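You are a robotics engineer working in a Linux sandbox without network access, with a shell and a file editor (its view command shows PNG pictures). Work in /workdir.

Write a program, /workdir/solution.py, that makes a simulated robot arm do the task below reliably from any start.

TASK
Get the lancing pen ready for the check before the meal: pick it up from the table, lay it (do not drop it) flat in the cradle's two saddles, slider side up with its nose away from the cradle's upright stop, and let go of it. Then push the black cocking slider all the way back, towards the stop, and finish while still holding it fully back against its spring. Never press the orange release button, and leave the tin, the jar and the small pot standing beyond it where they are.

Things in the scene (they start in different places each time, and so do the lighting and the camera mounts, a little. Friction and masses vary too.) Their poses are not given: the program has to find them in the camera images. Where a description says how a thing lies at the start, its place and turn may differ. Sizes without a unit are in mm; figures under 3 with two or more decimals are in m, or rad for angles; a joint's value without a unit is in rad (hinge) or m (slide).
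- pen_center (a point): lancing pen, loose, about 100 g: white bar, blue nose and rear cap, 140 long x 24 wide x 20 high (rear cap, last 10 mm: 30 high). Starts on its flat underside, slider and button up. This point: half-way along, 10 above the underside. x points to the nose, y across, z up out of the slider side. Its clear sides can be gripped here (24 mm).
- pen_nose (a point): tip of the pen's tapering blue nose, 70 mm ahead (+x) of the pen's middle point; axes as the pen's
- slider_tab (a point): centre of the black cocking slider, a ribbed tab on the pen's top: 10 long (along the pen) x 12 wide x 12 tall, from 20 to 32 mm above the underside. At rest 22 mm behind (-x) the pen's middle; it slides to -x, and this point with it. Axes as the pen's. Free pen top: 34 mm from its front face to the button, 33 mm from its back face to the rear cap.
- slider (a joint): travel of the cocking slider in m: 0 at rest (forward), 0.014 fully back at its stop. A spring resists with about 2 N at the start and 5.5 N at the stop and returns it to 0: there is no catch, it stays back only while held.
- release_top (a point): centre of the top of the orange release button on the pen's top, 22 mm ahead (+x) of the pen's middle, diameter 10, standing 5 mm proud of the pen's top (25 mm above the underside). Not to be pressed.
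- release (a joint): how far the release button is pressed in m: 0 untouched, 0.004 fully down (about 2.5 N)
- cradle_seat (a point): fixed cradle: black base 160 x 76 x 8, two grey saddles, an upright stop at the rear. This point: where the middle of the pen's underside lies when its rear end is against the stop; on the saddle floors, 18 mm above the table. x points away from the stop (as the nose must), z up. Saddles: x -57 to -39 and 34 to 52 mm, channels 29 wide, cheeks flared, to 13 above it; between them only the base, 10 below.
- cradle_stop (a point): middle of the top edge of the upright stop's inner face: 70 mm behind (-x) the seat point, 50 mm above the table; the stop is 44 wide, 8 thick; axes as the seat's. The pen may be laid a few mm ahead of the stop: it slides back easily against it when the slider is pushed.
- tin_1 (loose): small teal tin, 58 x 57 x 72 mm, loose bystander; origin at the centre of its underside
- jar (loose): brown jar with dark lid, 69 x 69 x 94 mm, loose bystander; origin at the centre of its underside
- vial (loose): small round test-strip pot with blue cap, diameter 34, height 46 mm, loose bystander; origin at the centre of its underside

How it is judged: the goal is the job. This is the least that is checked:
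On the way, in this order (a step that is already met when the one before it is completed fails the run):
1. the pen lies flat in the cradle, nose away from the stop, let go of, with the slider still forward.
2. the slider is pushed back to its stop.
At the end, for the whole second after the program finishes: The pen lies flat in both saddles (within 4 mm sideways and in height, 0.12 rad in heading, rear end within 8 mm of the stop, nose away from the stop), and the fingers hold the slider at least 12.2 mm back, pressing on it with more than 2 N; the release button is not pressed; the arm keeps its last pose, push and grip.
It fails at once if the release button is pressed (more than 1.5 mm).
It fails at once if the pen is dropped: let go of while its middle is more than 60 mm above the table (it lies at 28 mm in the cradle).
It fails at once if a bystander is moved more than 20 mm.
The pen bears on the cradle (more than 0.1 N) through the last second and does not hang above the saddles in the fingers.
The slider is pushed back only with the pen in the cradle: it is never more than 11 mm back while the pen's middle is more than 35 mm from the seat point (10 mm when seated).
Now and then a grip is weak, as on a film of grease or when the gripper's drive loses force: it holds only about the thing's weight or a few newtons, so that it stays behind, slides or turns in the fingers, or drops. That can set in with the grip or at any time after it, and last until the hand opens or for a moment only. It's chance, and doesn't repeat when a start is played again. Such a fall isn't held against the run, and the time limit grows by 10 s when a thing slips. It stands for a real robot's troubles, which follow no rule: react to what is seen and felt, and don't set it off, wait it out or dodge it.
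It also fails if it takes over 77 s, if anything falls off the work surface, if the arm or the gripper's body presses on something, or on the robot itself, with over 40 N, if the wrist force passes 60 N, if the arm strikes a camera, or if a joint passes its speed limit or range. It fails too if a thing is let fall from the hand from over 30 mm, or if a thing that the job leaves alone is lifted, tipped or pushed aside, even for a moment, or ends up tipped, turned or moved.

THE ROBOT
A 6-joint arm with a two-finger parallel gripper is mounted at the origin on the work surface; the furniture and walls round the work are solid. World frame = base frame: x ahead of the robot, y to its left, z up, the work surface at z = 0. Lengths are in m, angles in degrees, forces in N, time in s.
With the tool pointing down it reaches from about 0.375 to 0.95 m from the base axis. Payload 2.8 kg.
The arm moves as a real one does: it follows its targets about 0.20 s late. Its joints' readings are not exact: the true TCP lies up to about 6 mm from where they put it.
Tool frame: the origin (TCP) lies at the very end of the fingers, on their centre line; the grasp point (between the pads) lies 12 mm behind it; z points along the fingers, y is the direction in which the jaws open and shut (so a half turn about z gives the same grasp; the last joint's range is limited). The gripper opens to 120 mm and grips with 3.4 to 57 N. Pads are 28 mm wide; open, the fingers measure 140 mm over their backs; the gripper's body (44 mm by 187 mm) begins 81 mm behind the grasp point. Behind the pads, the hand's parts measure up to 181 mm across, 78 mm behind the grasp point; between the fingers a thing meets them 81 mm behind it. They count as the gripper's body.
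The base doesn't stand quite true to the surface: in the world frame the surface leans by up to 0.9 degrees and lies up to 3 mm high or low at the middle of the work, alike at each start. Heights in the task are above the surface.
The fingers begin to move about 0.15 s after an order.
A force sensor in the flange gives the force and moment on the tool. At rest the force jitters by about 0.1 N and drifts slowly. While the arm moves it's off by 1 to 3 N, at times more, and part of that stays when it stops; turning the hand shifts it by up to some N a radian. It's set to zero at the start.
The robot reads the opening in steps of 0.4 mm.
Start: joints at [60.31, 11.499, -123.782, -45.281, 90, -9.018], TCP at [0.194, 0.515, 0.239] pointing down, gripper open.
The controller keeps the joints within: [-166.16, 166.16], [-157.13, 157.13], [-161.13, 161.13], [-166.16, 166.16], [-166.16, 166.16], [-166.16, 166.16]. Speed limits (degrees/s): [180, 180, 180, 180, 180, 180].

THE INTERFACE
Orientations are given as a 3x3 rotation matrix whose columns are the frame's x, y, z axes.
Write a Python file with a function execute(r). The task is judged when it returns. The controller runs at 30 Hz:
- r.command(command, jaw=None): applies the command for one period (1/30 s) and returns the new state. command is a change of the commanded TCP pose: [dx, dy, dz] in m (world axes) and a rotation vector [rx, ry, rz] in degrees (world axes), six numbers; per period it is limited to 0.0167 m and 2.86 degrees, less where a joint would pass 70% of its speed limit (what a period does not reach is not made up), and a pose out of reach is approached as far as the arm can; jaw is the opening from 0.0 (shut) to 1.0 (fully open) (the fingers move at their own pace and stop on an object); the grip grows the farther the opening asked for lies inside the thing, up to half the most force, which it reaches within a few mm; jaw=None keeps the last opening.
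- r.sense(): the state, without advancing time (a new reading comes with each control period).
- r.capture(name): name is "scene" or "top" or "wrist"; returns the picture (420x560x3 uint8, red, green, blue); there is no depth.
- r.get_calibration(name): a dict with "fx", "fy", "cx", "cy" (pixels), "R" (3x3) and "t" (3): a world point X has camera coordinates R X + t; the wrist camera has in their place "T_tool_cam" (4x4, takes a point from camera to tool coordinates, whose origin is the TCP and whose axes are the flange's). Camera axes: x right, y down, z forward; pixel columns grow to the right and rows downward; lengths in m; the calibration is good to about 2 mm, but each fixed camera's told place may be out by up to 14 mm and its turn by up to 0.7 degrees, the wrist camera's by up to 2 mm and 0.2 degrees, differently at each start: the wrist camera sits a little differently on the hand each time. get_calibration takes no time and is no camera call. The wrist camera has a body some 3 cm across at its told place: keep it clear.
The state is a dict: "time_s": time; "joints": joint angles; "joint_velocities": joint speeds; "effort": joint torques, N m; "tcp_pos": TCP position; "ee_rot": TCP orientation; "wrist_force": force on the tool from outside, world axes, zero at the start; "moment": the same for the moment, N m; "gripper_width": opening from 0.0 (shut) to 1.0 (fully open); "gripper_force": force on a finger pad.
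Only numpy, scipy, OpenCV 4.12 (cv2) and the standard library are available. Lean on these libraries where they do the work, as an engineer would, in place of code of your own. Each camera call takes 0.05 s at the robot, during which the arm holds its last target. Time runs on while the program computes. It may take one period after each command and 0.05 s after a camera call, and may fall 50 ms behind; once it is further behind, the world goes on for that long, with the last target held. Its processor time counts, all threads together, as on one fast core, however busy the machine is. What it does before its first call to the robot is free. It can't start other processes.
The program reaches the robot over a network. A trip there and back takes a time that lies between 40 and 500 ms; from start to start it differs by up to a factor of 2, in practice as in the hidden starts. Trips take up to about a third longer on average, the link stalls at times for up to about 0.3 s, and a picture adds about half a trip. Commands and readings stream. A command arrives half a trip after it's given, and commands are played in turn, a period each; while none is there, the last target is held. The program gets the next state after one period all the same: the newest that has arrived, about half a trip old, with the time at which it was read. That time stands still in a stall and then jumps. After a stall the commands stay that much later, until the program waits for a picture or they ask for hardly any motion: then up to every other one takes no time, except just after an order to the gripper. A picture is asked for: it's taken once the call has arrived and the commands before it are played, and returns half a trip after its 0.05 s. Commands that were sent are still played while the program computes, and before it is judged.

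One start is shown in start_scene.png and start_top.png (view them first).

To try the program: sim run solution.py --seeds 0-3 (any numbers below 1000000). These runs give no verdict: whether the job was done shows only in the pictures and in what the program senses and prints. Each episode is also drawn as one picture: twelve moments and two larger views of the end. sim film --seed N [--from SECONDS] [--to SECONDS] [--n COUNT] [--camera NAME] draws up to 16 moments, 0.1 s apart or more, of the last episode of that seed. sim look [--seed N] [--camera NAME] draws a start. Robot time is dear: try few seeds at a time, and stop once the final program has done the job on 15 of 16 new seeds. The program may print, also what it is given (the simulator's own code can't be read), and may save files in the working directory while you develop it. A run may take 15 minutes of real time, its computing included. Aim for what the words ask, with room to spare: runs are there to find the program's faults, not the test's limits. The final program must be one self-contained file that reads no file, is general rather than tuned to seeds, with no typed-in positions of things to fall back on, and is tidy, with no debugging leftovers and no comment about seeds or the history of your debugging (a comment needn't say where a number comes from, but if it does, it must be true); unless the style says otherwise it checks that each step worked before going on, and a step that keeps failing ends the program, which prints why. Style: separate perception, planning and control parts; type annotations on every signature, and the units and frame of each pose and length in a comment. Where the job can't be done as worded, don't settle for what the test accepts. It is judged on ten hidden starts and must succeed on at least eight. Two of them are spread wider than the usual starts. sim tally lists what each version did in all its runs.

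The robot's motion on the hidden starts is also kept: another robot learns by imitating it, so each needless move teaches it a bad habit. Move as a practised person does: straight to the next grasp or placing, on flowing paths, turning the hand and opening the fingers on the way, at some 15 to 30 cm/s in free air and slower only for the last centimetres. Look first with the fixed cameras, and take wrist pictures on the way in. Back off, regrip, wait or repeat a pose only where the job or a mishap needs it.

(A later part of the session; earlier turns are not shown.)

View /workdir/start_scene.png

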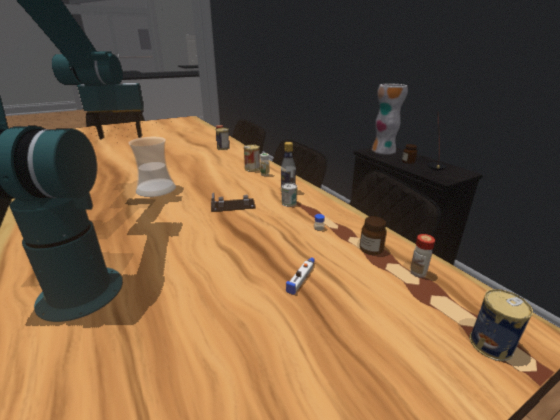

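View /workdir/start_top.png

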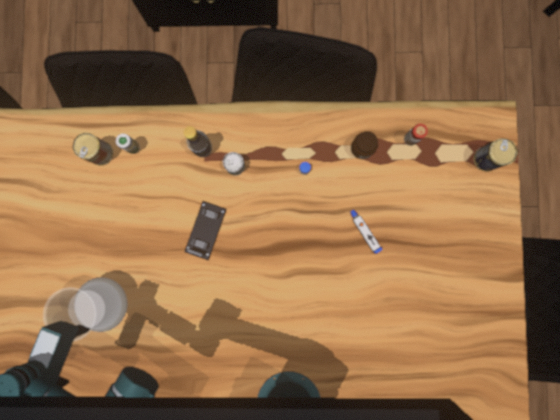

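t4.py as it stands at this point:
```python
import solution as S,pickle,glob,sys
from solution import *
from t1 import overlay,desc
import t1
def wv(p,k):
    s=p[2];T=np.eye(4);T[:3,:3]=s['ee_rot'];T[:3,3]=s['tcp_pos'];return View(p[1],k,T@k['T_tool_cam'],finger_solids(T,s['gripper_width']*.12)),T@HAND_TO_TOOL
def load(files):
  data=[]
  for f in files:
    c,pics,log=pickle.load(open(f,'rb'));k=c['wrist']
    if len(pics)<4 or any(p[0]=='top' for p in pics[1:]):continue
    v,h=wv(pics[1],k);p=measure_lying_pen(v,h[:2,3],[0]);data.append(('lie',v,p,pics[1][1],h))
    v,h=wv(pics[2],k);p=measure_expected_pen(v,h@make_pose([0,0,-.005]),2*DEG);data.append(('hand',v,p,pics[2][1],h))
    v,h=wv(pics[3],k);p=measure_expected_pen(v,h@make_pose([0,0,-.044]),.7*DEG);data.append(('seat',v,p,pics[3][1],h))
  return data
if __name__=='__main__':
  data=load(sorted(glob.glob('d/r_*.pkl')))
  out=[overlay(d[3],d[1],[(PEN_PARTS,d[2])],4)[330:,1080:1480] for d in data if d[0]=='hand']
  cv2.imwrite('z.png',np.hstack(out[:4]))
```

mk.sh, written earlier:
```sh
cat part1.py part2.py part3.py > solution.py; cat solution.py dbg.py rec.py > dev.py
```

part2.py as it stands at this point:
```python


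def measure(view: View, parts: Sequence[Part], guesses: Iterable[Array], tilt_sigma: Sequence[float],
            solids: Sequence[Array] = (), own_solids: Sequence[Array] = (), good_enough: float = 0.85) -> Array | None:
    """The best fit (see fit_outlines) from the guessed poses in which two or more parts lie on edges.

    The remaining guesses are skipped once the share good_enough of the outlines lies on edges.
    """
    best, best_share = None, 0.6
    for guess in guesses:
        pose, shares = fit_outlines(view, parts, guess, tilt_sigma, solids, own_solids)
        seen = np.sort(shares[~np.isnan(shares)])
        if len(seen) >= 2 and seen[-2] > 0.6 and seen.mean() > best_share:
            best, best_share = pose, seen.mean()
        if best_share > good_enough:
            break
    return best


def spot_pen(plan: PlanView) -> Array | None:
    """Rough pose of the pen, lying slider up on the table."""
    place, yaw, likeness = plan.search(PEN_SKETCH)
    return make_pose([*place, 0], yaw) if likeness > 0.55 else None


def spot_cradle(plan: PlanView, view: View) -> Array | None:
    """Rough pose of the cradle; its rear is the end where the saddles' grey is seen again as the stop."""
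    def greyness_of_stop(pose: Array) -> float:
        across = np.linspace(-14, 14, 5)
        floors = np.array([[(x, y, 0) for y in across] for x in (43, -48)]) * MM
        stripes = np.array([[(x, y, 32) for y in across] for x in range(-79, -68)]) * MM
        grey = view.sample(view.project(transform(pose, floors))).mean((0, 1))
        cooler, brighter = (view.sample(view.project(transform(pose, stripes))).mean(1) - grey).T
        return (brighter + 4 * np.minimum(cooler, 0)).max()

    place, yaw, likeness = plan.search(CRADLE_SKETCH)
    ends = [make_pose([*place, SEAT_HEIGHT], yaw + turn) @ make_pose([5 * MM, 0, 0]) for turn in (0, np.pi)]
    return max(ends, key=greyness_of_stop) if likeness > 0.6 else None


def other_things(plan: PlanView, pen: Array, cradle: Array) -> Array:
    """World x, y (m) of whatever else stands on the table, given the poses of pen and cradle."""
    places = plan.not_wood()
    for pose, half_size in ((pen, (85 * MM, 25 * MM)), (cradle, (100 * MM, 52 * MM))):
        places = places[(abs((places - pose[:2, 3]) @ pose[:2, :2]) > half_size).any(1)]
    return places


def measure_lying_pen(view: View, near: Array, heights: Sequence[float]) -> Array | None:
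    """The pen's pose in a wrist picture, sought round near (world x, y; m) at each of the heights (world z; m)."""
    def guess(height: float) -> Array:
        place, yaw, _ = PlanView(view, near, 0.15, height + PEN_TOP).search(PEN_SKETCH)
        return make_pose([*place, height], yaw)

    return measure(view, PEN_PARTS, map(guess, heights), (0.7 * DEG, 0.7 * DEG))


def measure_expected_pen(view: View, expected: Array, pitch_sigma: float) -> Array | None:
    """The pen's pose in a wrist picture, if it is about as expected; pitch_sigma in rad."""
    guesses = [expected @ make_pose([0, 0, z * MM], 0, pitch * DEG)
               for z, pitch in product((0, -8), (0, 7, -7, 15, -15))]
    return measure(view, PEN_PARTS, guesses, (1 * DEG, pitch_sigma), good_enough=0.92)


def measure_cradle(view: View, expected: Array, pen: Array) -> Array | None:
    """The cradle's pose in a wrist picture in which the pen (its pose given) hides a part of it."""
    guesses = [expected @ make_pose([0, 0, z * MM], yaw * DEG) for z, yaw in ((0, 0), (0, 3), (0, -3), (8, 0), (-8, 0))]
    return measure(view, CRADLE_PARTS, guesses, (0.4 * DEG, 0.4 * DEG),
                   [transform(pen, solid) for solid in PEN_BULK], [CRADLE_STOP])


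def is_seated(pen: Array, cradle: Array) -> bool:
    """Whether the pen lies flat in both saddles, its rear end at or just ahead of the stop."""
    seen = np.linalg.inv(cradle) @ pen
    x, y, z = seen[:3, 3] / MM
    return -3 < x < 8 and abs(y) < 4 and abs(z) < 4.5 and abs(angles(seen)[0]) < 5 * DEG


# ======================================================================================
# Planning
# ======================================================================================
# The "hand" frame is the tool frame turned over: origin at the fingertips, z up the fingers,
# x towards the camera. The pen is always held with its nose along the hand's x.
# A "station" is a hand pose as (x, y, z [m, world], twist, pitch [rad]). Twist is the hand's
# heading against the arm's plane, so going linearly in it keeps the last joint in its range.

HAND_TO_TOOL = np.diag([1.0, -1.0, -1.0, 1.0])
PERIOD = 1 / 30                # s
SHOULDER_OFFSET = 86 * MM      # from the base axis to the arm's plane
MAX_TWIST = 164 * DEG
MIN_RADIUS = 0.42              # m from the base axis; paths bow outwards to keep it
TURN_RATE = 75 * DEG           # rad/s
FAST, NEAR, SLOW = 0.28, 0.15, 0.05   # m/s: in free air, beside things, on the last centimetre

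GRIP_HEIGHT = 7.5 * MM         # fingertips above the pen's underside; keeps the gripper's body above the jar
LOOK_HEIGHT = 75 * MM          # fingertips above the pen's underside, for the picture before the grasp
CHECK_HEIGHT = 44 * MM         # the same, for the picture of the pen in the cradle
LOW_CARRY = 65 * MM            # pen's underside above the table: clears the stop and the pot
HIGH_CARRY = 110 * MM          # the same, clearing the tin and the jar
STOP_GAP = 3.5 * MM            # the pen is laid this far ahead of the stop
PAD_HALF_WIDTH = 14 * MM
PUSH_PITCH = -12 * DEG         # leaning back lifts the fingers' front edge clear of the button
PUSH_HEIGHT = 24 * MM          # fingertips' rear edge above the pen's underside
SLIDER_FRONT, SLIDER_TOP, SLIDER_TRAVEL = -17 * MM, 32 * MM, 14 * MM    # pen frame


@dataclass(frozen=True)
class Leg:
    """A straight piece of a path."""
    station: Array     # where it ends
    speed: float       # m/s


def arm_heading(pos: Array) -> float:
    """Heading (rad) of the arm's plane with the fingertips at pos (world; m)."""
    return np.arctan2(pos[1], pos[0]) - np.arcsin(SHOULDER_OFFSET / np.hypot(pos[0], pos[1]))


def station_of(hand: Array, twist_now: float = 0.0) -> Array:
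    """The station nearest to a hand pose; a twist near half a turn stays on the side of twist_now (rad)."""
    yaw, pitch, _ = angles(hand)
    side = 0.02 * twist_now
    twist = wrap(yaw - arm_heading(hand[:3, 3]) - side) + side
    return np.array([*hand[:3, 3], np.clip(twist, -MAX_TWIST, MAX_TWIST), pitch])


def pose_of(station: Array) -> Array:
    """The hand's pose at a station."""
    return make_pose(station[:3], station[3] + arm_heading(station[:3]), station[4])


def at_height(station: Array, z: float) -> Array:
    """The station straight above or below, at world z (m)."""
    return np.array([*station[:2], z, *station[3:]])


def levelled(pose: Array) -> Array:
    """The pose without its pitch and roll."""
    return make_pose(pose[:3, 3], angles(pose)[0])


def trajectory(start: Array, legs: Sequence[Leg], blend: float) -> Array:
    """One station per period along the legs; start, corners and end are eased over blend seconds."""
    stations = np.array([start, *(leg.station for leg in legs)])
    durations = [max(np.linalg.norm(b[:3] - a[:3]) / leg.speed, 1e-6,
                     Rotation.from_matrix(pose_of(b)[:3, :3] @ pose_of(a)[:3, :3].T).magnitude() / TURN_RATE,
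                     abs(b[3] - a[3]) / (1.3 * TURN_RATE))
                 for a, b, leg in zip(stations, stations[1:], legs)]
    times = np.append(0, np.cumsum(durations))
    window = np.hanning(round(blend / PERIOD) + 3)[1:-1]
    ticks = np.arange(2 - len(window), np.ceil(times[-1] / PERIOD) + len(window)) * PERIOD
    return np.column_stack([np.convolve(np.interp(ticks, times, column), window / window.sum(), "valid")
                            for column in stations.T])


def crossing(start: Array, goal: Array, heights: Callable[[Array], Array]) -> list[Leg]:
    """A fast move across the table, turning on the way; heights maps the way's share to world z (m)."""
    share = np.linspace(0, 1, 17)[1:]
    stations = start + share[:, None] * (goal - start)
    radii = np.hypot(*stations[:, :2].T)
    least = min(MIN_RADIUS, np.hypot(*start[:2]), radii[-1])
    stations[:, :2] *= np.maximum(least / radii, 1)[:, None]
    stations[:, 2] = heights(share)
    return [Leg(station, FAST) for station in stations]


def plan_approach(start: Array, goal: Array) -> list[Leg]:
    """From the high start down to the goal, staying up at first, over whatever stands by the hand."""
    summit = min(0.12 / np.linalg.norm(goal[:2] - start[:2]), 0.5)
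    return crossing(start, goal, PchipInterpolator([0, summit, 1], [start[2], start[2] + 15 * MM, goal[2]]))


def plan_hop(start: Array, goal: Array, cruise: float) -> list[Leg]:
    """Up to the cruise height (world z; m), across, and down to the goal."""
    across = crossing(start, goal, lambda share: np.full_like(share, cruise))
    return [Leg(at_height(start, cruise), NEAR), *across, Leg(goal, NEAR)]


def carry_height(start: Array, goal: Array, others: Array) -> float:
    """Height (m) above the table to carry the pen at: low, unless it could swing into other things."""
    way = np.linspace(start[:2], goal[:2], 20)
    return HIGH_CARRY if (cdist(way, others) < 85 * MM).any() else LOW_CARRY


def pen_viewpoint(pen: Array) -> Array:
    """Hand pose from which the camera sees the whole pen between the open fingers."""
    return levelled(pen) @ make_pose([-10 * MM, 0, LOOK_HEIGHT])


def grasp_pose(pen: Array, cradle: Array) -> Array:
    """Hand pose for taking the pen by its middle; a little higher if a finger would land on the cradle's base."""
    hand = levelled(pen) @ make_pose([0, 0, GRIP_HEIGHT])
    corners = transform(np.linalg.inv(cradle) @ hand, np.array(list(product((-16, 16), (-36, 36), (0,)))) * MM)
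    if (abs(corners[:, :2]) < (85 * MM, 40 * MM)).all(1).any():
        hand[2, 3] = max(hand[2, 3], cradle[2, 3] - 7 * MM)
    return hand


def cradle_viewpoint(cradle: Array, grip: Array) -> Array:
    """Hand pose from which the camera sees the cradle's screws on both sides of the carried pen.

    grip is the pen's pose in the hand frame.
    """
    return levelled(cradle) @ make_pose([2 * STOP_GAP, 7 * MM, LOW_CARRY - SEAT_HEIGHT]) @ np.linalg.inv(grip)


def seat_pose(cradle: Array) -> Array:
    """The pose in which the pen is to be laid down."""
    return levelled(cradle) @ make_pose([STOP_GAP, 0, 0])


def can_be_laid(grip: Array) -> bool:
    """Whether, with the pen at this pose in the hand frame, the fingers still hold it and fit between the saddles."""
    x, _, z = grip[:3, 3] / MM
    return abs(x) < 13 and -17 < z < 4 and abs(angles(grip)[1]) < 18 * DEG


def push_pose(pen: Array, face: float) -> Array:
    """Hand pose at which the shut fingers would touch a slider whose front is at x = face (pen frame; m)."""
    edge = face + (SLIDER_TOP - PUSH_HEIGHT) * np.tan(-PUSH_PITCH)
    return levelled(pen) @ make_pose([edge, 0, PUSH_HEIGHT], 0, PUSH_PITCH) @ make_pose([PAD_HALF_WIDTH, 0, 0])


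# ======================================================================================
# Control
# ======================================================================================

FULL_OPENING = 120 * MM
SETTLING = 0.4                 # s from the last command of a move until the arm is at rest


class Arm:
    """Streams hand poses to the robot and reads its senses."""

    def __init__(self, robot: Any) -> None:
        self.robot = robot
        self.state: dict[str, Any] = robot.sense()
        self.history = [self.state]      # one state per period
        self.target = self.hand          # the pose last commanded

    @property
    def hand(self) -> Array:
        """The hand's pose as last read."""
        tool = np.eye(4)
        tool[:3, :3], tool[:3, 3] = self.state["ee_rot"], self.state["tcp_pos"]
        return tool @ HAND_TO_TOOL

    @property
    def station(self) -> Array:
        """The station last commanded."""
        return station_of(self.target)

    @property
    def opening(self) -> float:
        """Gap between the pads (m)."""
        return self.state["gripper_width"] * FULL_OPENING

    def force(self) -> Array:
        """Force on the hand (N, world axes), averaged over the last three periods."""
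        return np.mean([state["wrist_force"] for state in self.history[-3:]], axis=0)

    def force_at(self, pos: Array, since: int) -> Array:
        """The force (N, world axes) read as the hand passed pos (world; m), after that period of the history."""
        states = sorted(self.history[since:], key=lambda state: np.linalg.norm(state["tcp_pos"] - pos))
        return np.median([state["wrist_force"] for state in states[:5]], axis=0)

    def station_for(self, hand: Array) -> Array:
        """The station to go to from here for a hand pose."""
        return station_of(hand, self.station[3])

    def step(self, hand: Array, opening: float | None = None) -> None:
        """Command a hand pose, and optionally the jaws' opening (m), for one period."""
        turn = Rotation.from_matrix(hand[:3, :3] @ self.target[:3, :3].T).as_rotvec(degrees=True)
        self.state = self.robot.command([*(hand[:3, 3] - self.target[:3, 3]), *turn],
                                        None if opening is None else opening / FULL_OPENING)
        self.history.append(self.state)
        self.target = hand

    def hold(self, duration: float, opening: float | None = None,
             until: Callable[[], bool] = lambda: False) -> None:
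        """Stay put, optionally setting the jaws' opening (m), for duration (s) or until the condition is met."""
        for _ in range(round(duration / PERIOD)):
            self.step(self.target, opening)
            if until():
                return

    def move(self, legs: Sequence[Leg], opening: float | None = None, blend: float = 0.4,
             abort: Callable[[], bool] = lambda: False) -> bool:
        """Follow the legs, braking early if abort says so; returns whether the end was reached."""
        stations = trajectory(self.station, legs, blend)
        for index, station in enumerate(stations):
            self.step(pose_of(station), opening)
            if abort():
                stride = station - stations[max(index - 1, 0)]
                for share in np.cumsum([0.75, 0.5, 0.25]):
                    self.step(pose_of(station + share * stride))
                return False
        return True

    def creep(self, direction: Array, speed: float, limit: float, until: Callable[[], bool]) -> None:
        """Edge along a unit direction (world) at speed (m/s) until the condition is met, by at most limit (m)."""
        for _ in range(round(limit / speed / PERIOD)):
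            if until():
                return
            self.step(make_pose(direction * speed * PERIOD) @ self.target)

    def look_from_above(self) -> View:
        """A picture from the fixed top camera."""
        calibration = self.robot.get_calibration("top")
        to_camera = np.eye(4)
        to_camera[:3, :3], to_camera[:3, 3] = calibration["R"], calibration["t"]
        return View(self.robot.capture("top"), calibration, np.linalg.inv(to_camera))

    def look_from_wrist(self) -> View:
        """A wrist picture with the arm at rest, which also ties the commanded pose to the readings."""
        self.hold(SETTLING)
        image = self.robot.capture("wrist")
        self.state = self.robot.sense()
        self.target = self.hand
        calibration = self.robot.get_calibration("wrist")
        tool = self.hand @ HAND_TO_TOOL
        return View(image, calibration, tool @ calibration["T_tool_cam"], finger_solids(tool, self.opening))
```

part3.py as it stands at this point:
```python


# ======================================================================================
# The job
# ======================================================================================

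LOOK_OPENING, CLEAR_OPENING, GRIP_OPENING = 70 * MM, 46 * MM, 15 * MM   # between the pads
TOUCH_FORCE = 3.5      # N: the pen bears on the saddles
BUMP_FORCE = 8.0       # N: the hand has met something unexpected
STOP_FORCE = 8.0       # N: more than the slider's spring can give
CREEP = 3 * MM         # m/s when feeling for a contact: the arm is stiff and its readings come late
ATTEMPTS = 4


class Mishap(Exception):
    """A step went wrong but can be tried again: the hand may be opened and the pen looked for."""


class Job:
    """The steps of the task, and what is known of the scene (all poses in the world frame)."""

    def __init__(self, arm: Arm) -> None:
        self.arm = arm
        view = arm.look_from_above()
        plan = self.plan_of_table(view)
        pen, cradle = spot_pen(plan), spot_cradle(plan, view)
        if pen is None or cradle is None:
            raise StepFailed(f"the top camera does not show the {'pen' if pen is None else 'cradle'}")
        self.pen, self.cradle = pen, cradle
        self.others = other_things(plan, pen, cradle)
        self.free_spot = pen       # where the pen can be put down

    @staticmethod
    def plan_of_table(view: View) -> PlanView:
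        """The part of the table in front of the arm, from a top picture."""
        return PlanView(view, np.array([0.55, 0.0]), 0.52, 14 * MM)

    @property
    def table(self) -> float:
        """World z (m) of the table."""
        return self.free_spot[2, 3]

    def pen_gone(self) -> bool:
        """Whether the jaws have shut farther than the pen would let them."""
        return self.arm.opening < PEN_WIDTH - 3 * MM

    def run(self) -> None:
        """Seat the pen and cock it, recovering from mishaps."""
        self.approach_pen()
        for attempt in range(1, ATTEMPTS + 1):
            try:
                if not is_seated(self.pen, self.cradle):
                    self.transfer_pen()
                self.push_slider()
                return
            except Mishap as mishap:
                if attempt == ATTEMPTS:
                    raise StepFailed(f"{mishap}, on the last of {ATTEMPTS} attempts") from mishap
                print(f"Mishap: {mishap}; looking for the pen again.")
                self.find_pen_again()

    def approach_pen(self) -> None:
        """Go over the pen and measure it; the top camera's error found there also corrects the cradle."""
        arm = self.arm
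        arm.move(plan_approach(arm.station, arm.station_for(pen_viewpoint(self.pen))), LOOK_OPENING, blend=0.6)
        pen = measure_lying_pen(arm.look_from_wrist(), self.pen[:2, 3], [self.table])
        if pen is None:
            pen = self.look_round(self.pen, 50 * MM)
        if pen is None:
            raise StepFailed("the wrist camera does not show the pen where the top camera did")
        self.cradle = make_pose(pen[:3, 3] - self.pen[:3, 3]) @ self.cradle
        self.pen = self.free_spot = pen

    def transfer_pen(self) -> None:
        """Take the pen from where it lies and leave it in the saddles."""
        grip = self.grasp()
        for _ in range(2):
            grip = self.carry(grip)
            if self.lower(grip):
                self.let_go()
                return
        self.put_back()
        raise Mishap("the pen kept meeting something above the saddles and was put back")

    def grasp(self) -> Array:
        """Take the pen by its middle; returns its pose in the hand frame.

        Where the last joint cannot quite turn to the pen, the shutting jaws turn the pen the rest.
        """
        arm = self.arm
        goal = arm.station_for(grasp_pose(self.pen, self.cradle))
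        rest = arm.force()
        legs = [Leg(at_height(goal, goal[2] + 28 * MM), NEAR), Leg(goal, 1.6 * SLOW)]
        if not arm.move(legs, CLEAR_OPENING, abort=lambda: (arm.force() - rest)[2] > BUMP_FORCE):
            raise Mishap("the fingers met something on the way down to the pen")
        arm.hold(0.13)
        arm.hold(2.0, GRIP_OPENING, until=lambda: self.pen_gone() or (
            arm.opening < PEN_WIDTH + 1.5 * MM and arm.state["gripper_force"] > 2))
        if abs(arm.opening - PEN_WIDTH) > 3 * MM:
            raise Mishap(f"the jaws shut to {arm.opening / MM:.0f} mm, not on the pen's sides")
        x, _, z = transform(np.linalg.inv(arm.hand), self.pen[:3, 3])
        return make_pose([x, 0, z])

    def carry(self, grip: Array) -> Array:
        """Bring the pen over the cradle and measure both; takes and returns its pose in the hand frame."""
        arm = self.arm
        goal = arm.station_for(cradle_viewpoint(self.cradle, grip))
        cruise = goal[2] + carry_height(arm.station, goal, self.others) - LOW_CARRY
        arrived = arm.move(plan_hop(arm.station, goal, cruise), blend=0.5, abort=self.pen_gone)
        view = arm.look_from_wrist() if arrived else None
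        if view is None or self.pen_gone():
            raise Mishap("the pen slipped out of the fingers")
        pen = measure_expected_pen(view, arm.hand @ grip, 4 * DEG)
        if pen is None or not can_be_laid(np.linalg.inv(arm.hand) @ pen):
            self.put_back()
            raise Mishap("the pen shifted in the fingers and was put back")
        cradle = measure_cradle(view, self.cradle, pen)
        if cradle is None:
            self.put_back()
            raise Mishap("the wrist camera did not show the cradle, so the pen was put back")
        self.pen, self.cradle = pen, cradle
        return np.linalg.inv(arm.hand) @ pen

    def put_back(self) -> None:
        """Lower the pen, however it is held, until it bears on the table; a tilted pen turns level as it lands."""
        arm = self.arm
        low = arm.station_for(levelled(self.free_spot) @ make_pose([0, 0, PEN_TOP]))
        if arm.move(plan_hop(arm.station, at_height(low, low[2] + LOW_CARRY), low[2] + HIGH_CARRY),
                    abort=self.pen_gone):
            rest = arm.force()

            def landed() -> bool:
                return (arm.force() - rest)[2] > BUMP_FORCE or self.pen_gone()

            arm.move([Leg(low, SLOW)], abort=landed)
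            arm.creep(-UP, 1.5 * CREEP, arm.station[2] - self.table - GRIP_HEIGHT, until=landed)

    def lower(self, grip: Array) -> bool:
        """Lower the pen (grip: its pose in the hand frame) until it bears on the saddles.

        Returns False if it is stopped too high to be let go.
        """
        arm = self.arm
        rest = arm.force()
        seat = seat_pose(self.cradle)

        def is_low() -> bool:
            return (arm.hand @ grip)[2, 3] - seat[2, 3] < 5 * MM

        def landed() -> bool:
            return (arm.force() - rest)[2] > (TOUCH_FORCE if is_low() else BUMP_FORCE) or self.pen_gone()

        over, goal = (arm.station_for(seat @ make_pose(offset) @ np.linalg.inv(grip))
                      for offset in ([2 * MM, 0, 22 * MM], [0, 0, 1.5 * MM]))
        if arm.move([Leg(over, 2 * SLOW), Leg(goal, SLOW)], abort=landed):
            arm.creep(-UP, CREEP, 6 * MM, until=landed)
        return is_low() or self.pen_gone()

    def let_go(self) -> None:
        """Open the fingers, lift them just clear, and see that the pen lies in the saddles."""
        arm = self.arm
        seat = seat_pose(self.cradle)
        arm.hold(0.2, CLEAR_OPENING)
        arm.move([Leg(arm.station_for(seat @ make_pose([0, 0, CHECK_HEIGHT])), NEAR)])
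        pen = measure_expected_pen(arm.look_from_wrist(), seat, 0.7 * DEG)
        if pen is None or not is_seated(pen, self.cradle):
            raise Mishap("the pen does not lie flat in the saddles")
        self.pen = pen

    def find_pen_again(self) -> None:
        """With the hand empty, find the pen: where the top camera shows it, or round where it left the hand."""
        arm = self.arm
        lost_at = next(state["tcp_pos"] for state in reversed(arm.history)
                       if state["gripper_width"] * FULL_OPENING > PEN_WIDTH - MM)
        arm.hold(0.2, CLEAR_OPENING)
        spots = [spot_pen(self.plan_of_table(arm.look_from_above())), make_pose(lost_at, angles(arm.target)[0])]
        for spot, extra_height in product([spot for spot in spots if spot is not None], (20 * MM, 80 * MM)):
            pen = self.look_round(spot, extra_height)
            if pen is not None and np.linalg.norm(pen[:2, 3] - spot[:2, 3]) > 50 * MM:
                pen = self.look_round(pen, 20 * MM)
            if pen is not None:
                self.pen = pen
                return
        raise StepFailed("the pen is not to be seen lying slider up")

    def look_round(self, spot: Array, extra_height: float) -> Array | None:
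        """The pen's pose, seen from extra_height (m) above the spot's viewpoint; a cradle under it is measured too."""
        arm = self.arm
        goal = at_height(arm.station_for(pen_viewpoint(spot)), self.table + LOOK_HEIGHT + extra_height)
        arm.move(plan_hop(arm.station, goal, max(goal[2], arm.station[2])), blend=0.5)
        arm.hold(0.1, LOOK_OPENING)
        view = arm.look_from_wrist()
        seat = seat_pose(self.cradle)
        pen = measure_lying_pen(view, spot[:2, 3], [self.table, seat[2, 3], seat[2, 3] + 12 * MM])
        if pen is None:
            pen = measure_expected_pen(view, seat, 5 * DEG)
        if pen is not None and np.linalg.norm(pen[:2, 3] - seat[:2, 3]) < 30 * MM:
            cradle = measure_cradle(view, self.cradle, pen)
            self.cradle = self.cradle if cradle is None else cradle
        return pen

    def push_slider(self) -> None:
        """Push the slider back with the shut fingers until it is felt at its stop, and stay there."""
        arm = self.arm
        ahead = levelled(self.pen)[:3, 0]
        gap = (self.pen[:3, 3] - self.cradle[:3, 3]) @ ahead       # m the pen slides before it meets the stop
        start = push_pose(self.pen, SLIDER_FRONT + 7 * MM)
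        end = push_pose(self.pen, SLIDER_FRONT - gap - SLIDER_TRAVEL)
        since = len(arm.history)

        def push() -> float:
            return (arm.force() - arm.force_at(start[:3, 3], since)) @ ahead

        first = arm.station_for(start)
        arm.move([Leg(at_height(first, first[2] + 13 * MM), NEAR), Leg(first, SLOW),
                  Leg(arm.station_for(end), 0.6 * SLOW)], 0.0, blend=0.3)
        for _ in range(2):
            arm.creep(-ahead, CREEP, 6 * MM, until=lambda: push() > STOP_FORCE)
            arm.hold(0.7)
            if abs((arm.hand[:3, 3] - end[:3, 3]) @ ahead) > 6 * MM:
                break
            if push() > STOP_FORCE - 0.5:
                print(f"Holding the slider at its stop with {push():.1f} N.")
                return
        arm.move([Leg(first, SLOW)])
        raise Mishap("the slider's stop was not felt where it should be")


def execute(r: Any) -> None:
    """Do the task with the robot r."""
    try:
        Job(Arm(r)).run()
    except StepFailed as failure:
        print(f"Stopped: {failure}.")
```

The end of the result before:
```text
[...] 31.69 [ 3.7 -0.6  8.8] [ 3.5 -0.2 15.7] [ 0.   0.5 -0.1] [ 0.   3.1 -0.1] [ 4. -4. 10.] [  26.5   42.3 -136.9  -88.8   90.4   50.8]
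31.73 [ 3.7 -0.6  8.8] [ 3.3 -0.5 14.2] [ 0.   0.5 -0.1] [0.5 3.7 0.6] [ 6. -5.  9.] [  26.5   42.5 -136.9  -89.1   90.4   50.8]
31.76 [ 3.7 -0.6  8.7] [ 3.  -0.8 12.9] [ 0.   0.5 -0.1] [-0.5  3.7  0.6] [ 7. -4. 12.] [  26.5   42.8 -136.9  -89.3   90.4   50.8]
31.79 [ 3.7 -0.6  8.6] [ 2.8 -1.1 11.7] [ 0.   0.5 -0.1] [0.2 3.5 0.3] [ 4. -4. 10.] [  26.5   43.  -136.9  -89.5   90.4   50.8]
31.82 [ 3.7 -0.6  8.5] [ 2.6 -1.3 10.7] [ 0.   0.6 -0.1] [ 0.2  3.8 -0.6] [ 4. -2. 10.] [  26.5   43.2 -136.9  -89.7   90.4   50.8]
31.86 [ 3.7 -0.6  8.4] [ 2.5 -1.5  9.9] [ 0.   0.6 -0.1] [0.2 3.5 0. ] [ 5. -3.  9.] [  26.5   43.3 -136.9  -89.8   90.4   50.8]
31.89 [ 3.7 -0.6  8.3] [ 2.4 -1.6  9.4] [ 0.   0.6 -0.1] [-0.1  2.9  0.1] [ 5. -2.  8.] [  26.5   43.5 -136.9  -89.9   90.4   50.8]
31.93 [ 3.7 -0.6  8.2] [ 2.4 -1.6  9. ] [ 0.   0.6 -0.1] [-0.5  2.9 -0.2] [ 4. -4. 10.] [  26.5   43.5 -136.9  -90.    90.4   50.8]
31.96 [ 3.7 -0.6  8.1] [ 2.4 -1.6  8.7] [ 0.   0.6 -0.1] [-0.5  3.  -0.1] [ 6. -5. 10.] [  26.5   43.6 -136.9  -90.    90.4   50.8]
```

```bash
cd /workdir; cat > t10.py <<'E'
from t4 import *
for f in sorted(glob.glob('d/r_*.pkl'))[int(sys.argv[1]):]:
    c,pics,log=pickle.load(open(f,'rb'))
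    p=[p for p in pics if p[0]=='wrist' and p[2]['gripper_width']>.3][-1]
    v,h=wv(p,c['wrist']);P=measure_expected_pen(v,h@make_pose([0,0,-.044]),.7*DEG);Pi=np.linalg.inv(levelled(P));R=[]
    for cmd,j,s in log[p[3]:]:
        T=np.eye(4);T[:3,:3]=s['ee_rot'];T[:3,3]=s['tcp_pos'];R.append(transform(Pi@T,[[-.014,0,0],[.014,0,0]]).ravel()*1e3)
    R=np.array(R);i=np.argmax(R[:,2]<32);j=np.argmax(R[:,0]<-15)
    print(f[-12:],'rear corner at z=32',R[i,:3],'minz',R[:,2].min().round(1),'front minz over button',R[R[:,3]>14,5].min().round(1),'max|y|',abs(R[i:,1]).max().round(1),'end',R[-1,:3])
E
python3 t10.py 1
```

```text
47236367.pkl rear corner at z=32 [-8.53 -1.28 31.75] minz 25.4 front minz over button 32.2 max|y| 1.3 end [-33.3   -0.52  26.08]
48497064.pkl rear corner at z=32 [-8.63 -1.05 31.05] minz 25.6 front minz over button 32.2 max|y| 1.1 end [-33.18  -0.24  25.94]
49574333.pkl rear corner at z=32 [-8.48 -1.66 31.29] minz 24.4 front minz over button 32.3 max|y| 1.7 end [-33.45  -0.72  24.77]
49590781.pkl rear corner at z=32 [-9.27 -1.56 31.38] minz 25.9 front minz over button 32.6 max|y| 1.6 end [-32.38  -0.51  26.21]
51190536.pkl rear corner at z=32 [-8.39 -0.59 31.47] minz 26.2 front minz over button 33.3 max|y| 0.6 end [-34.84   0.1   26.54]
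51771916.pkl rear corner at z=32 [-7.39 -4.24 31.85] minz 26.0 front minz over button 32.9 max|y| 4.2 end [-33.59  -0.85  26.35]
60640118.pkl rear corner at z=32 [-9.3  -1.07 31.35] minz 25.8 front minz over button 32.3 max|y| 1.2 end [-32.75  -0.18  26.03]
66170799.pkl rear corner at z=32 [-8.51  0.46 31.22] minz 26.0 front minz over button 32.9 max|y| 2.2 end [-33.48   1.63  26.72]
66920475.pkl rear corner at z=32 [-8.79 -1.59 31.9 ] minz 26.1 front minz over button 32.7 max|y| 1.6 end [-32.37  -0.6   26.68]
92509869.pkl rear corner at z=32 [-6.63 -1.11 31.25] minz 25.0 front minz over button 31.5 max|y| 1.1 end [-33.44   0.26  25.45]
23326446.pkl rear corner at z=32 [-8.65 -0.72 31.22] minz 24.8 front minz over button 31.3 max|y| 0.9 end [-32.23   0.11  25.32]
36965267.pkl rear corner at z=32 [-9.32  0.8  31.14] minz 24.9 front minz over button 31.5 max|y| 0.9 end [-32.95   0.16  25.19]
```

```bash
cd /workdir; python3 - <<'E'
s=open('part2.py').read()
s=s.replace("LOW_CARRY = 65","LOW_CARRY = 70").replace("make_pose([2 * STOP_GAP, 7 * MM,","make_pose([11 * MM, 7 * MM,")
s=s.replace("def can_be_laid(",'''def landing_poses(cradle: Array, grip: Array) -> list[Array]:
    """Hand poses on the way down, for a pen at grip (its pose in the hand frame).

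    The pen is lined up while still above the stop, passes the stop with room to spare,
    and ends just above the saddles.
    """
    return [seat_pose(cradle) @ make_pose([ahead * MM, 0, height * MM]) @ np.linalg.inv(grip)
            for ahead, height in ((6, 42), (3.5, 16), (0, 1.5))]


def can_be_laid(''')
open('part2.py','w').write(s)
s=open('part3.py').read()
a=s.index("        over, goal = (");b=s.index("            arm.creep(-UP, CREEP")
s=s[:a]+'''        legs = [Leg(arm.station_for(hand), speed)
                for hand, speed in zip(landing_poses(self.cradle, grip), (SLOW, 1.6 * SLOW, 0.8 * SLOW))]
        if arm.move(legs, abort=landed):
'''+s[b:]
open('part3.py','w').write(s)
E
sh mk.sh; sim run dev.py --seeds 1007,12,38 | cut -c1-170; cat > t11.py <<'E'
from t4 import *
for f in sorted(glob.glob('d/r_*.pkl'))[-3:]:
    c,pics,log=pickle.load(open(f,'rb'));p=pics[2]
    v,h=wv(p,c['wrist']);P=measure_expected_pen(v,h@make_pose([0,0,-.007]),4*DEG);C=measure_cradle(v,levelled(P)@make_pose([-.011,-.007,-.052]),P);g=np.linalg.inv(h)@P;R=[]
    for cmd,j,s in log[p[3]:pics[3][3]]:
        if j is not None:break
        T=np.eye(4);T[:3,:3]=s['ee_rot'];T[:3,3]=s['tcp_pos'];R.append(np.r_[(np.linalg.inv(C)@T@HAND_TO_TOOL@g)[:3,3]*1e3,s['wrist_force'][2]])
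    R=np.array(R);print(f[-12:],*[R[np.argmax(R[:,2]<z)] for z in(99,33,24,13,6,2)],R[-1],sep='\n  ')
E
python3 t11.py
```

```text
seed 1007: ran (19.26 s, 0.29 s of it while the program computed)
  peaks (forces smoothed over 0.04 s; joint_speed as a share of its limit): {'wrist_N': 10.13, 'joint_speed': 0.29}
  printed:
      fit pen [ 563.6 -200.6   -9.6  177.3    0.5   -0.1] vs guess [-4.  -1.6 -9.6  0.3  0.5 -0.1] [100. 100.  90. 100.]
    approach_pen 5.0 None 
    grasp 6.8 [-0.2  0.  -7.4  0.   0.   0. ] 
      fit pen [400.2 298.7  61.2 -24.   -0.5  -0.8] vs guess [ 0.1  0.5  0.7  0.1 -0.5 -0.8] [ 98. 100.  97.  nan]
      fit cradle [392.6 296.7  14.  -24.4   0.2  -0.1] vs guess [ 5.5  2.3  5.6 -0.4  0.2 -0.1] [100. 100.  71.  nan  nan]
    carry 10.6 [-0.1  0.5 -6.7  0.1 -0.5 -0.8] 
      creep None cmd 2.0 hand-p0 [ 0.5  0.3 -0.6] 0.6
    lower 12.5 True 
      fit pen [396.8 296.   15.5 -24.4   0.2   0.1] vs guess [0.6 1.1 1.5 0.  0.2 0.1] [100. 100.  89.  97.]
    let_go 14.0 None [ 4.1  1.1  1.5  0.  -0.   0.2]
      creep None cmd 2.6 hand-p0 [ 0.3 -0.   1.1] -0.3
    Holding the slider at its stop with 10.2 N.
    push_slider 17.2 None 
    END pen in cradle [-0.   1.2 -0.2 -0.1  0.1 -0.5] [0.7 1. ] corner in pen [-30.9   0.3  25. ] F [ 9.8  0.7 -0.4]
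    /workdir/d/r_8718147278.pkl
seed 12: ran (18.09 s, 0.33 s of it while the program computed)
  peaks (forces smoothed over 0.04 s; joint_speed as a share of its limit): {'wrist_N': 10.33, 'joint_speed': 0.25}
  printed:
      fit pen [ 522.6 -104.4   -6.2  -67.1    0.9    0.2] vs guess [ 2.3 -2.  -6.2 -0.1  0.9  0.2] [100. 100.  76. 100.]
    approach_pen 4.2 None 
    grasp 5.9 [-0.4  0.  -7.6  0.   0.   0. ] 
      fit pen [427.1 280.   63.8 -31.4   0.6  -0.1] vs guess [-0.4  0.   0.1  0.1  0.6 -0.1] [ 98. 100.  97.  nan]
      fit cradle [412.4 280.9  15.7 -31.    0.1   0. ] vs guess [-2.2 -0.3  3.9  0.5  0.1  0. ] [100. 100. 100.  nan  nan]
    carry 9.0 [-0.8  0.  -7.4  0.1  0.6 -0.1] 
      creep None cmd 2.5 hand-p0 [ 0.3  0.6 -1.2] 1.2
    lower 11.1 True 
      fit pen [416.5 279.7  17.1 -31.    0.3   0.3] vs guess [ 0.6  1.1  1.4 -0.   0.3  0.3] [100. 100.  85.  97.]
    let_go 12.6 None [ 4.1  1.1  1.4 -0.   0.2  0.3]
      creep None cmd 3.6 hand-p0 [ 0.  -0.3  0.8] -0.2
    Holding the slider at its stop with 9.7 N.
    push_slider 16.1 None 
    END pen in cradle [-0.   1.5 -0.5  0.   0.1 -0.6] [0.7 1. ] corner in pen [-30.2  -0.2  25.5] F [10.1  1.7  2.9]
    /workdir/d/r_8718146048.pkl
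seed 38: ran (17.02 s, 0.19 s of it while the program computed)
  peaks (forces smoothed over 0.04 s; joint_speed as a share of its limit): {'wrist_N': 11.33, 'joint_speed': 0.36}
  printed:
      fit pen [518.9 134.2  -5.3  87.4   0.5   0.2] vs guess [-2.8 -0.  -5.3 -1.1  0.5  0.2] [100. 100.  90. 100.]
    approach_pen 3.5 None 
    grasp 5.2 [ 0.1  0.  -7.4  0.   0.   0. ] 
      fit pen [ 511.8 -261.1   65.8    0.    -0.2   -0.2] vs guess [ 0.8 -0.6  1.3 -0.  -0.2 -0.3] [100. 100.  97.  nan]
      fit cradle [ 500.2 -267.4    9.8   -0.5    1.2   -0. ] vs guess [ 0.3  0.4 -2.9 -0.5  1.2 -0. ] [100. 100. 100.  nan  nan]
    carry 8.2 [ 0.9 -0.6 -6.1 -0.  -0.2 -0.3] 
      creep None cmd 3.3 hand-p0 [ 0.3 -0.7 -2. ] 2.0
    lower 10.7 True 
      fit pen [ 504.  -268.3    9.5   -0.6    0.5    0.5] vs guess [ 0.4 -0.8 -0.3 -0.1  0.5  0.5] [ 98. 100. 100. 100.]
    let_go 12.2 None [ 3.9 -0.8 -0.2 -0.1 -0.7  0.5]
      creep None cmd 1.6 hand-p0 [ 1.5 -0.1  1.6] -1.5
    Holding the slider at its stop with 11.3 N.
    push_slider 15.0 None 
    END pen in cradle [-0.4 -1.   1.1  0.4  0.7 -0.5] [0.7 1. ] corner in pen [-28.7   0.2  23.8] F [11.4 -2.  -0.4]
    /workdir/d/r_8715873294.pkl
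seed 12 drawn, picture: /workdir/pics/film_26_12.png
seed 38 drawn, picture: /workdir/pics/film_26_38.png
seed 1007 drawn, picture: /workdir/pics/film_26_1007.png
3 run
15873294.pkl
  [10.3   6.35 56.26 -0.17]
  [ 7.67 -0.09 31.45 -0.17]
  [ 6.78 -0.2  21.89  0.03]
  [ 5.71 -0.38 12.8  -0.61]
  [ 4.59 -0.65  5.44 -0.2 ]
  [ 4.12 -0.89  1.95  0.34]
  [ 3.77 -0.69 -0.42  3.71]
18146048.pkl
  [13.01  6.9  48.11 -0.19]
  [ 8.68  1.35 30.95 -0.17]
  [ 7.64  0.65 23.7  -0.15]
  [ 5.18 -0.6  12.02 -1.26]
  [ 3.28 -1.32  5.34 -1.16]
  [ 2.13 -1.82  1.64 -0.22]
  [3.46 0.63 0.32 3.65]
18147278.pkl
  [ 5.82  4.94 47.22 -0.19]
  [ 7.25  1.32 31.62 -0.57]
  [ 6.41 -0.07 21.89  0.83]
  [ 5.18 -1.46 12.26 -0.34]
  [ 5.38 -1.23  5.04  0.04]
  [ 4.59 -0.82  1.85 -0.24]
  [3.8  0.42 0.9  4.59]
```

```bash
cd /workdir; awk 'length>120{print FILENAME":"FNR": "length}' solution.py; python3 - <<'E'
import ast,re
s=open('/workdir/solution.py').read();t=ast.parse(s)
for n in ast.walk(t):
    if isinstance(n,ast.FunctionDef) and (n.returns is None or any(a.annotation is None and a.arg!='self' for a in n.args.args)):print('unannotated',n.name)
names={n.name for n in ast.walk(t) if isinstance(n,(ast.FunctionDef,ast.ClassDef))}|set(re.findall(r'\b[A-Z][A-Z_]{2,}\b',s))
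print('unused',[n for n in names if len(re.findall(r'\b'+n+r'\b',s))<2])
E
sed -n 70,135p solution.py; sim run solution.py --seeds 2000-2007 | grep -v -e drawn -e printed:
```

```text
unused ['ZYX', 'execute', 'BORDER_REPLICATE']
    """Points (m) on a circle about the given coordinate axis; the arguments are in mm."""
    turn = np.linspace(0, 2 * np.pi, 24, endpoint=False)
    circle = radius * np.column_stack([np.cos(turn), np.sin(turn)])
    return (np.insert(circle, axis, 0.0, axis=1) + centre) * MM


# ======================================================================================
# Perception
# ======================================================================================
# Pictures are read as two channels: "coolness" (blue against red: low on the wood, about zero
# on white, grey and black, high on blue; hardly changed by shadows) and log brightness.

@dataclass(frozen=True)
class Part:
    """A convex part of a thing whose outline is fitted to a picture."""
    points: Array                    # (n, 3) m, in the thing's frame
    contrast: tuple[float, float]    # how (coolness, brightness) changes on entering it
    spacing: float                   # px between samples of its outline


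PEN_PARTS = (      # outlines as they appear: nose, button, slider, rear cap
    Part(np.vstack([ring((x, 0, 10), r, 0) for x, r in ((52.2, 9.4), (60, 8.35), (69.9, 6.15))]), (1.0, 0.0), 4),
    Part(np.vstack([ring((22, 0, z), 4.8, 2) for z in (21.2, 24.8)]), (-1.0, 0.0), 3),
    Part(rounded_box((-25.8, -17.7), 5.85, (20, 32), 1.5), (0.0, -0.5), 4),
    Part(rounded_box((-69.3, -60.2), 11.9, (18, 30), 2.4), (1.0, 0.0), 5),
)
PEN_BULK = (rounded_box((-70, 51), 12.3, (0, 20), 1),) + tuple(part.points for part in PEN_PARTS)
PEN_TOP = 20 * MM        # above its underside
PEN_WIDTH = 24 * MM

CRADLE_PARTS = (   # the base and its four screws
    Part(rounded_box((-85, 74.6), 37.7, (-18, -10), 3), (0.7, -0.4), 8),
    *(Part(ring((x, y, -9.5), 3.2, 2), (0.0, 0.6), 2.5) for x in (62, -70) for y in (29.9, -29.9)),
)
CRADLE_STOP = rounded_box((-78, -70), 22, (-10, 32), 1)
SEAT_HEIGHT = 18 * MM    # cradle frame's origin above the table


@dataclass(frozen=True)
class Sketch:
    """A thing seen from above, for finding it: sample points and the channels expected there."""
    points: Array        # (n, 2) m, in the thing's frame
    values: Array        # (n, 2) coolness and brightness, each of zero mean and unit norm


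def draw_sketch(patches: Sequence[tuple[float, ...]], xs: Sequence[float], ys: Sequence[float]) -> Sketch:
    """Paint (x from, x to, half width, coolness, brightness) patches on wood; lengths in mm."""
    canvas = np.zeros((201, 201, 2), np.float32)
    for x0, x1, half, *value in patches:
        canvas[100 + x0:101 + x1, 100 - half:101 + half] = value
    canvas = cv2.GaussianBlur(canvas, (0, 0), 3)
    points = np.array(list(product(xs, ys)))
    values = canvas[100 + points[:, 0], 100 + points[:, 1]]
    values -= values.mean(0)
    return Sketch(points * MM, values / np.linalg.norm(values, axis=0))


PEN_SKETCH = draw_sketch(
    [(-60, 46, 12, 0.4, 0.3), (46, 52, 9, 0.4, -0.3), (52, 70, 8, 1.0, -0.6), (-70, -60, 12, 1.0, -0.7),
     (17, 27, 5, -0.4, -0.1), (-45, -10, 3, 0.4, -0.6), (-28, -17, 6, 0.4, -1.6)],
    xs=(-80, -65, -52, -37, -22, -6, 8, 22, 37, 57, 65, 80), ys=(-20, -8, 0, 8, 20))
CRADLE_SKETCH = draw_sketch(      # about the middle of the base, alike at both ends
    [(-80, 80, 38, 0.35, -1.4), (37, 55, 23, 0.4, -0.6), (-55, -37, 23, 0.4, -0.6)],
    xs=(-88, -73, -46, -23, 0, 23, 46, 73, 88), ys=(-46, -32, -12, 12, 32, 46))


seed 2000: ran (18.05 s, 0.17 s of it while the program computed)
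  peaks (forces smoothed over 0.04 s; joint_speed as a share of its limit): {'wrist_N': 12.52, 'joint_speed': 0.48}
    Holding the slider at its stop with 11.8 N.
seed 2001: ran (18.07 s, 0.12 s of it while the program computed)
  peaks (forces smoothed over 0.04 s; joint_speed as a share of its limit): {'wrist_N': 11.83, 'joint_speed': 0.42}
    Holding the slider at its stop with 12.5 N.
seed 2002: ran (17.96 s, 0.16 s of it while the program computed)
  peaks (forces smoothed over 0.04 s; joint_speed as a share of its limit): {'wrist_N': 12.92, 'joint_speed': 0.31}
    Holding the slider at its stop with 11.2 N.
seed 2003: ran (18.82 s, 0.19 s of it while the program computed)
  peaks (forces smoothed over 0.04 s; joint_speed as a share of its limit): {'wrist_N': 12.56, 'joint_speed': 0.48}
    Holding the slider at its stop with 11.7 N.
seed 2004: ran (21.62 s, 0.13 s of it while the program computed)
  peaks (forces smoothed over 0.04 s; joint_speed as a share of its limit): {'wrist_N': 10.57, 'joint_speed': 0.45}
    Mishap: the pen slipped out of the fingers; looking for the pen again.
    Holding the slider at its stop with 10.2 N.
seed 2005: ran (18.17 s, 0.16 s of it while the program computed)
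  peaks (forces smoothed over 0.04 s; joint_speed as a share of its limit): {'wrist_N': 10.65, 'joint_speed': 0.54}
    Holding the slider at its stop with 10.6 N.
seed 2006: ran (17.11 s, 0.18 s of it while the program computed)
  peaks (forces smoothed over 0.04 s; joint_speed as a share of its limit): {'wrist_N': 11.84, 'joint_speed': 0.51}
    Holding the slider at its stop with 11.7 N.
seed 2007: ran (17.24 s, 0.19 s of it while the program computed)
  peaks (forces smoothed over 0.04 s; joint_speed as a share of its limit): {'wrist_N': 11.33, 'joint_speed': 0.29}
    Holding the slider at its stop with 11.0 N.
8 run
```

```bash
cd /workdir; sim run solution.py --seeds 2008-2015 | grep -v -e drawn -e printed:; python3 -c "
import cv2,glob,numpy as np
im=[cv2.imread(glob.glob(f'pics/film_*_{s}.png')[0]) for s in range(2000,2016)]
t=[np.hstack([i[715:1125,230:470],cv2.resize(i[775:1125,640:1200],(656,410))]) for i in im]
t=[cv2.resize(x,None,fx=.55,fy=.55,interpolation=cv2.INTER_AREA) for x in t]
cv2.imwrite('m.png',np.vstack([np.hstack(t[i*4:i*4+4]) for i in range(4)]))"; sim film --seed 2004 --from 5 --to 12 --n 12; sim tally
```

View /workdir/m.png

```text
seed 2008: ran (19.77 s, 0.29 s of it while the program computed)
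  peaks (forces smoothed over 0.04 s; joint_speed as a share of its limit): {'wrist_N': 10.99, 'joint_speed': 0.38}
    Holding the slider at its stop with 10.0 N.
seed 2009: ran (16.56 s, 0.12 s of it while the program computed)
  peaks (forces smoothed over 0.04 s; joint_speed as a share of its limit): {'wrist_N': 11.65, 'joint_speed': 0.43}
    Holding the slider at its stop with 12.0 N.
seed 2010: ran (17.86 s, 0.18 s of it while the program computed)
  peaks (forces smoothed over 0.04 s; joint_speed as a share of its limit): {'wrist_N': 12.27, 'joint_speed': 0.25}
    Holding the slider at its stop with 11.3 N.
seed 2011: ran (20.63 s, 0.12 s of it while the program computed)
  peaks (forces smoothed over 0.04 s; joint_speed as a share of its limit): {'wrist_N': 11.93, 'joint_speed': 0.4}
    Holding the slider at its stop with 11.5 N.
seed 2012: ran (17.43 s, 0.15 s of it while the program computed)
  peaks (forces smoothed over 0.04 s; joint_speed as a share of its limit): {'wrist_N': 13.85, 'joint_speed': 0.53}
    Holding the slider at its stop with 12.8 N.
seed 2013: ran (17.42 s, 0.17 s of it while the program computed)
  peaks (forces smoothed over 0.04 s; joint_speed as a share of its limit): {'wrist_N': 11.63, 'joint_speed': 0.36}
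    Holding the slider at its stop with 11.4 N.
seed 2014: ran (16.32 s, 0.17 s of it while the program computed)
  peaks (forces smoothed over 0.04 s; joint_speed as a share of its limit): {'wrist_N': 11.13, 'joint_speed': 0.33}
    Holding the slider at its stop with 10.6 N.
seed 2015: ran (18.13 s, 0.09 s of it while the program computed)
  peaks (forces smoothed over 0.04 s; joint_speed as a share of its limit): {'wrist_N': 11.63, 'joint_speed': 0.43}
    Holding the slider at its stop with 10.7 N.
8 run
picture: /workdir/pics/part_2_2004.png
version 1, probe.py: 1 runs, on seeds 0; peak wrist force 1 N, highest fall 0 mm, largest shift of a thing to be left alone 0 mm
version 2, probe2.py: 1 runs, on seeds 0; peak wrist force 1 N, highest fall 0 mm, largest shift of a thing to be left alone 0 mm
version 3, dev.py: 1 runs, on seeds 1; peak wrist force 27 N, highest fall 0 mm, largest shift of a thing to be left alone 0 mm
version 4, dev.py: 3 runs, on seeds 9,14,22; peak wrist force 14 N, highest fall 0 mm, largest shift of a thing to be left alone 0 mm
version 5, dev.py: 6 runs, on seeds 23,25,34,41,44-45; peak wrist force 13 N, highest fall 0 mm, largest shift of a thing to be left alone 0 mm
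version 6, devA.py: 1 runs, on seeds 3; peak wrist force 11 N, highest fall 0 mm, largest shift of a thing to be left alone 0 mm
version 7, devB.py: 1 runs, on seeds 29; peak wrist force 11 N, highest fall 12 mm, largest shift of a thing to be left alone 0 mm
version 8, solution.py: 8 runs, on seeds 1000-1007; peak wrist force 30 N, highest fall 1 mm, largest shift of a thing to be left alone 0 mm
version 9, dev.py: 1 runs, on seeds 1007; peak wrist force 35 N, highest fall 1 mm, largest shift of a thing to be left alone 0 mm
version 10, dev.py: 3 runs, on seeds 12,38,1007; peak wrist force 11 N, highest fall 0 mm, largest shift of a thing to be left alone 0 mm
version 11, solution.py as it stands: 16 runs, on seeds 2000-2015; peak wrist force 14 N, highest fall 0 mm, largest shift of a thing to be left alone 0 mm
```

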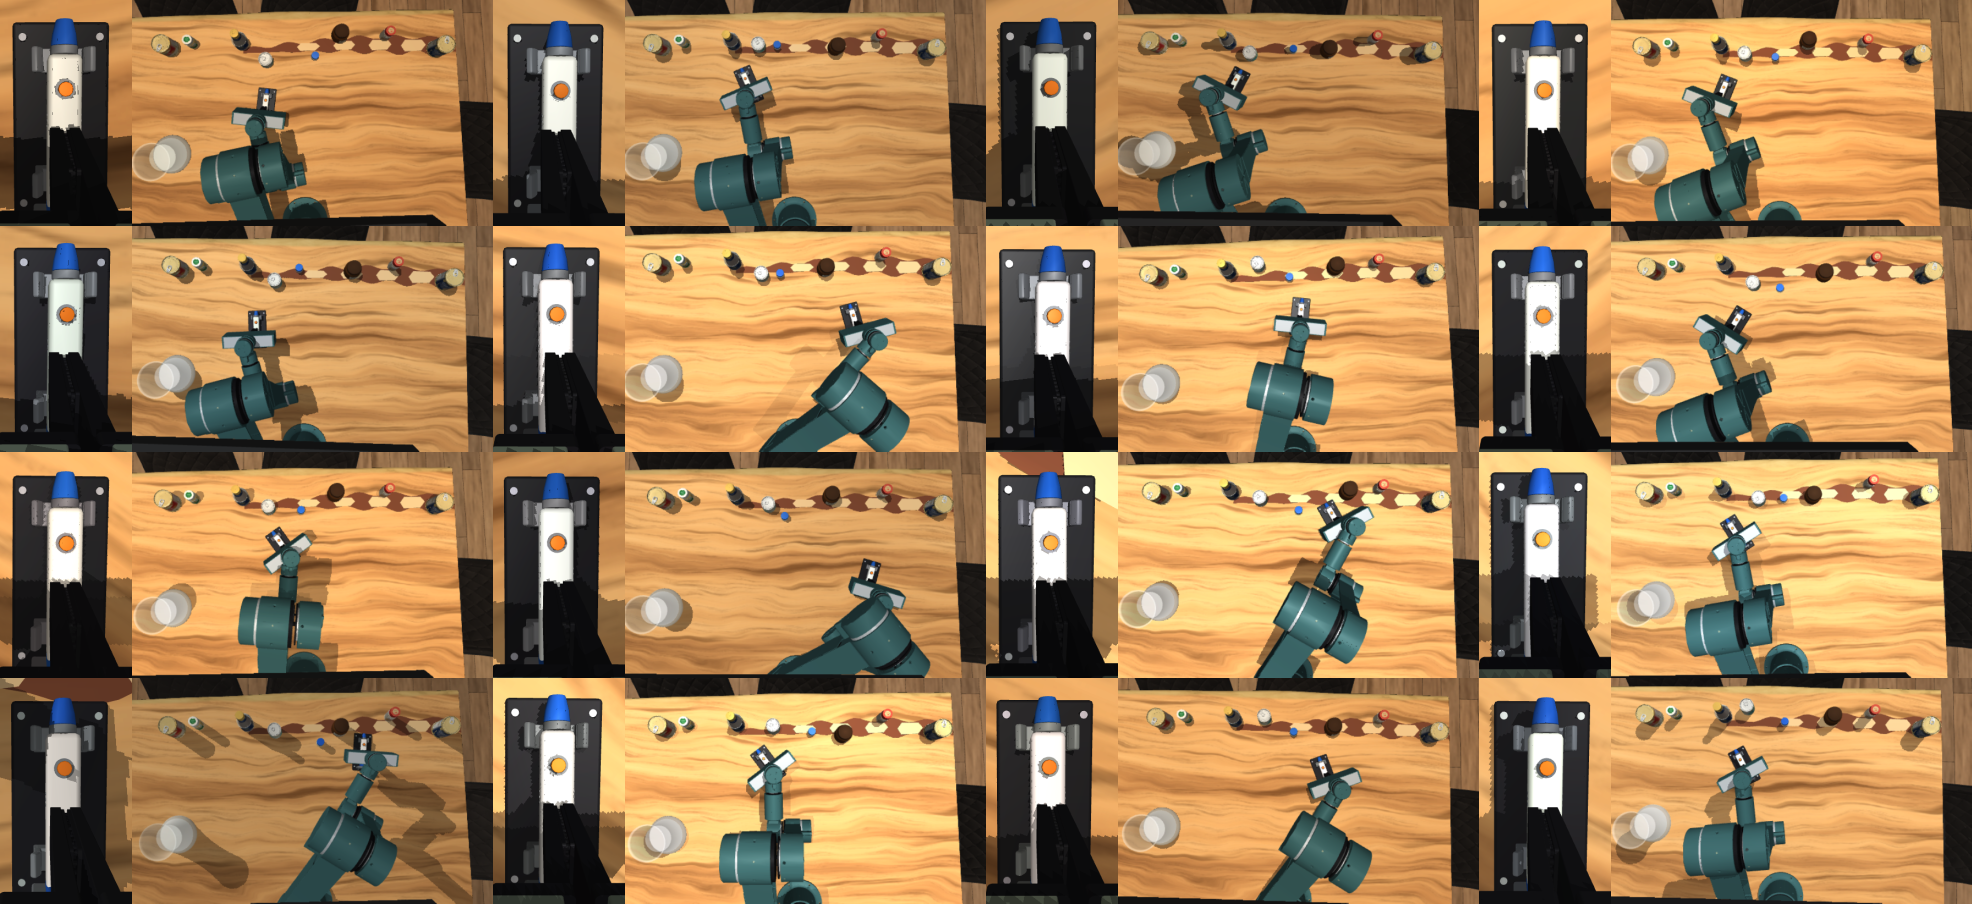

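View /workdir/pics/part_2_2004.png

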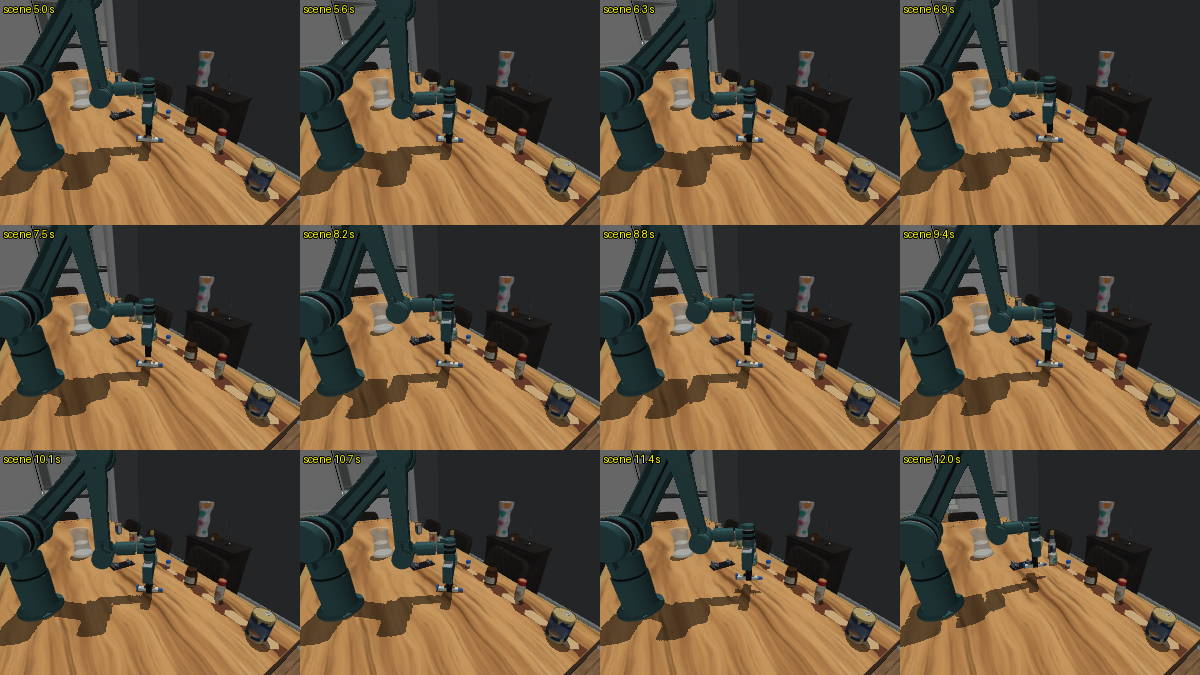

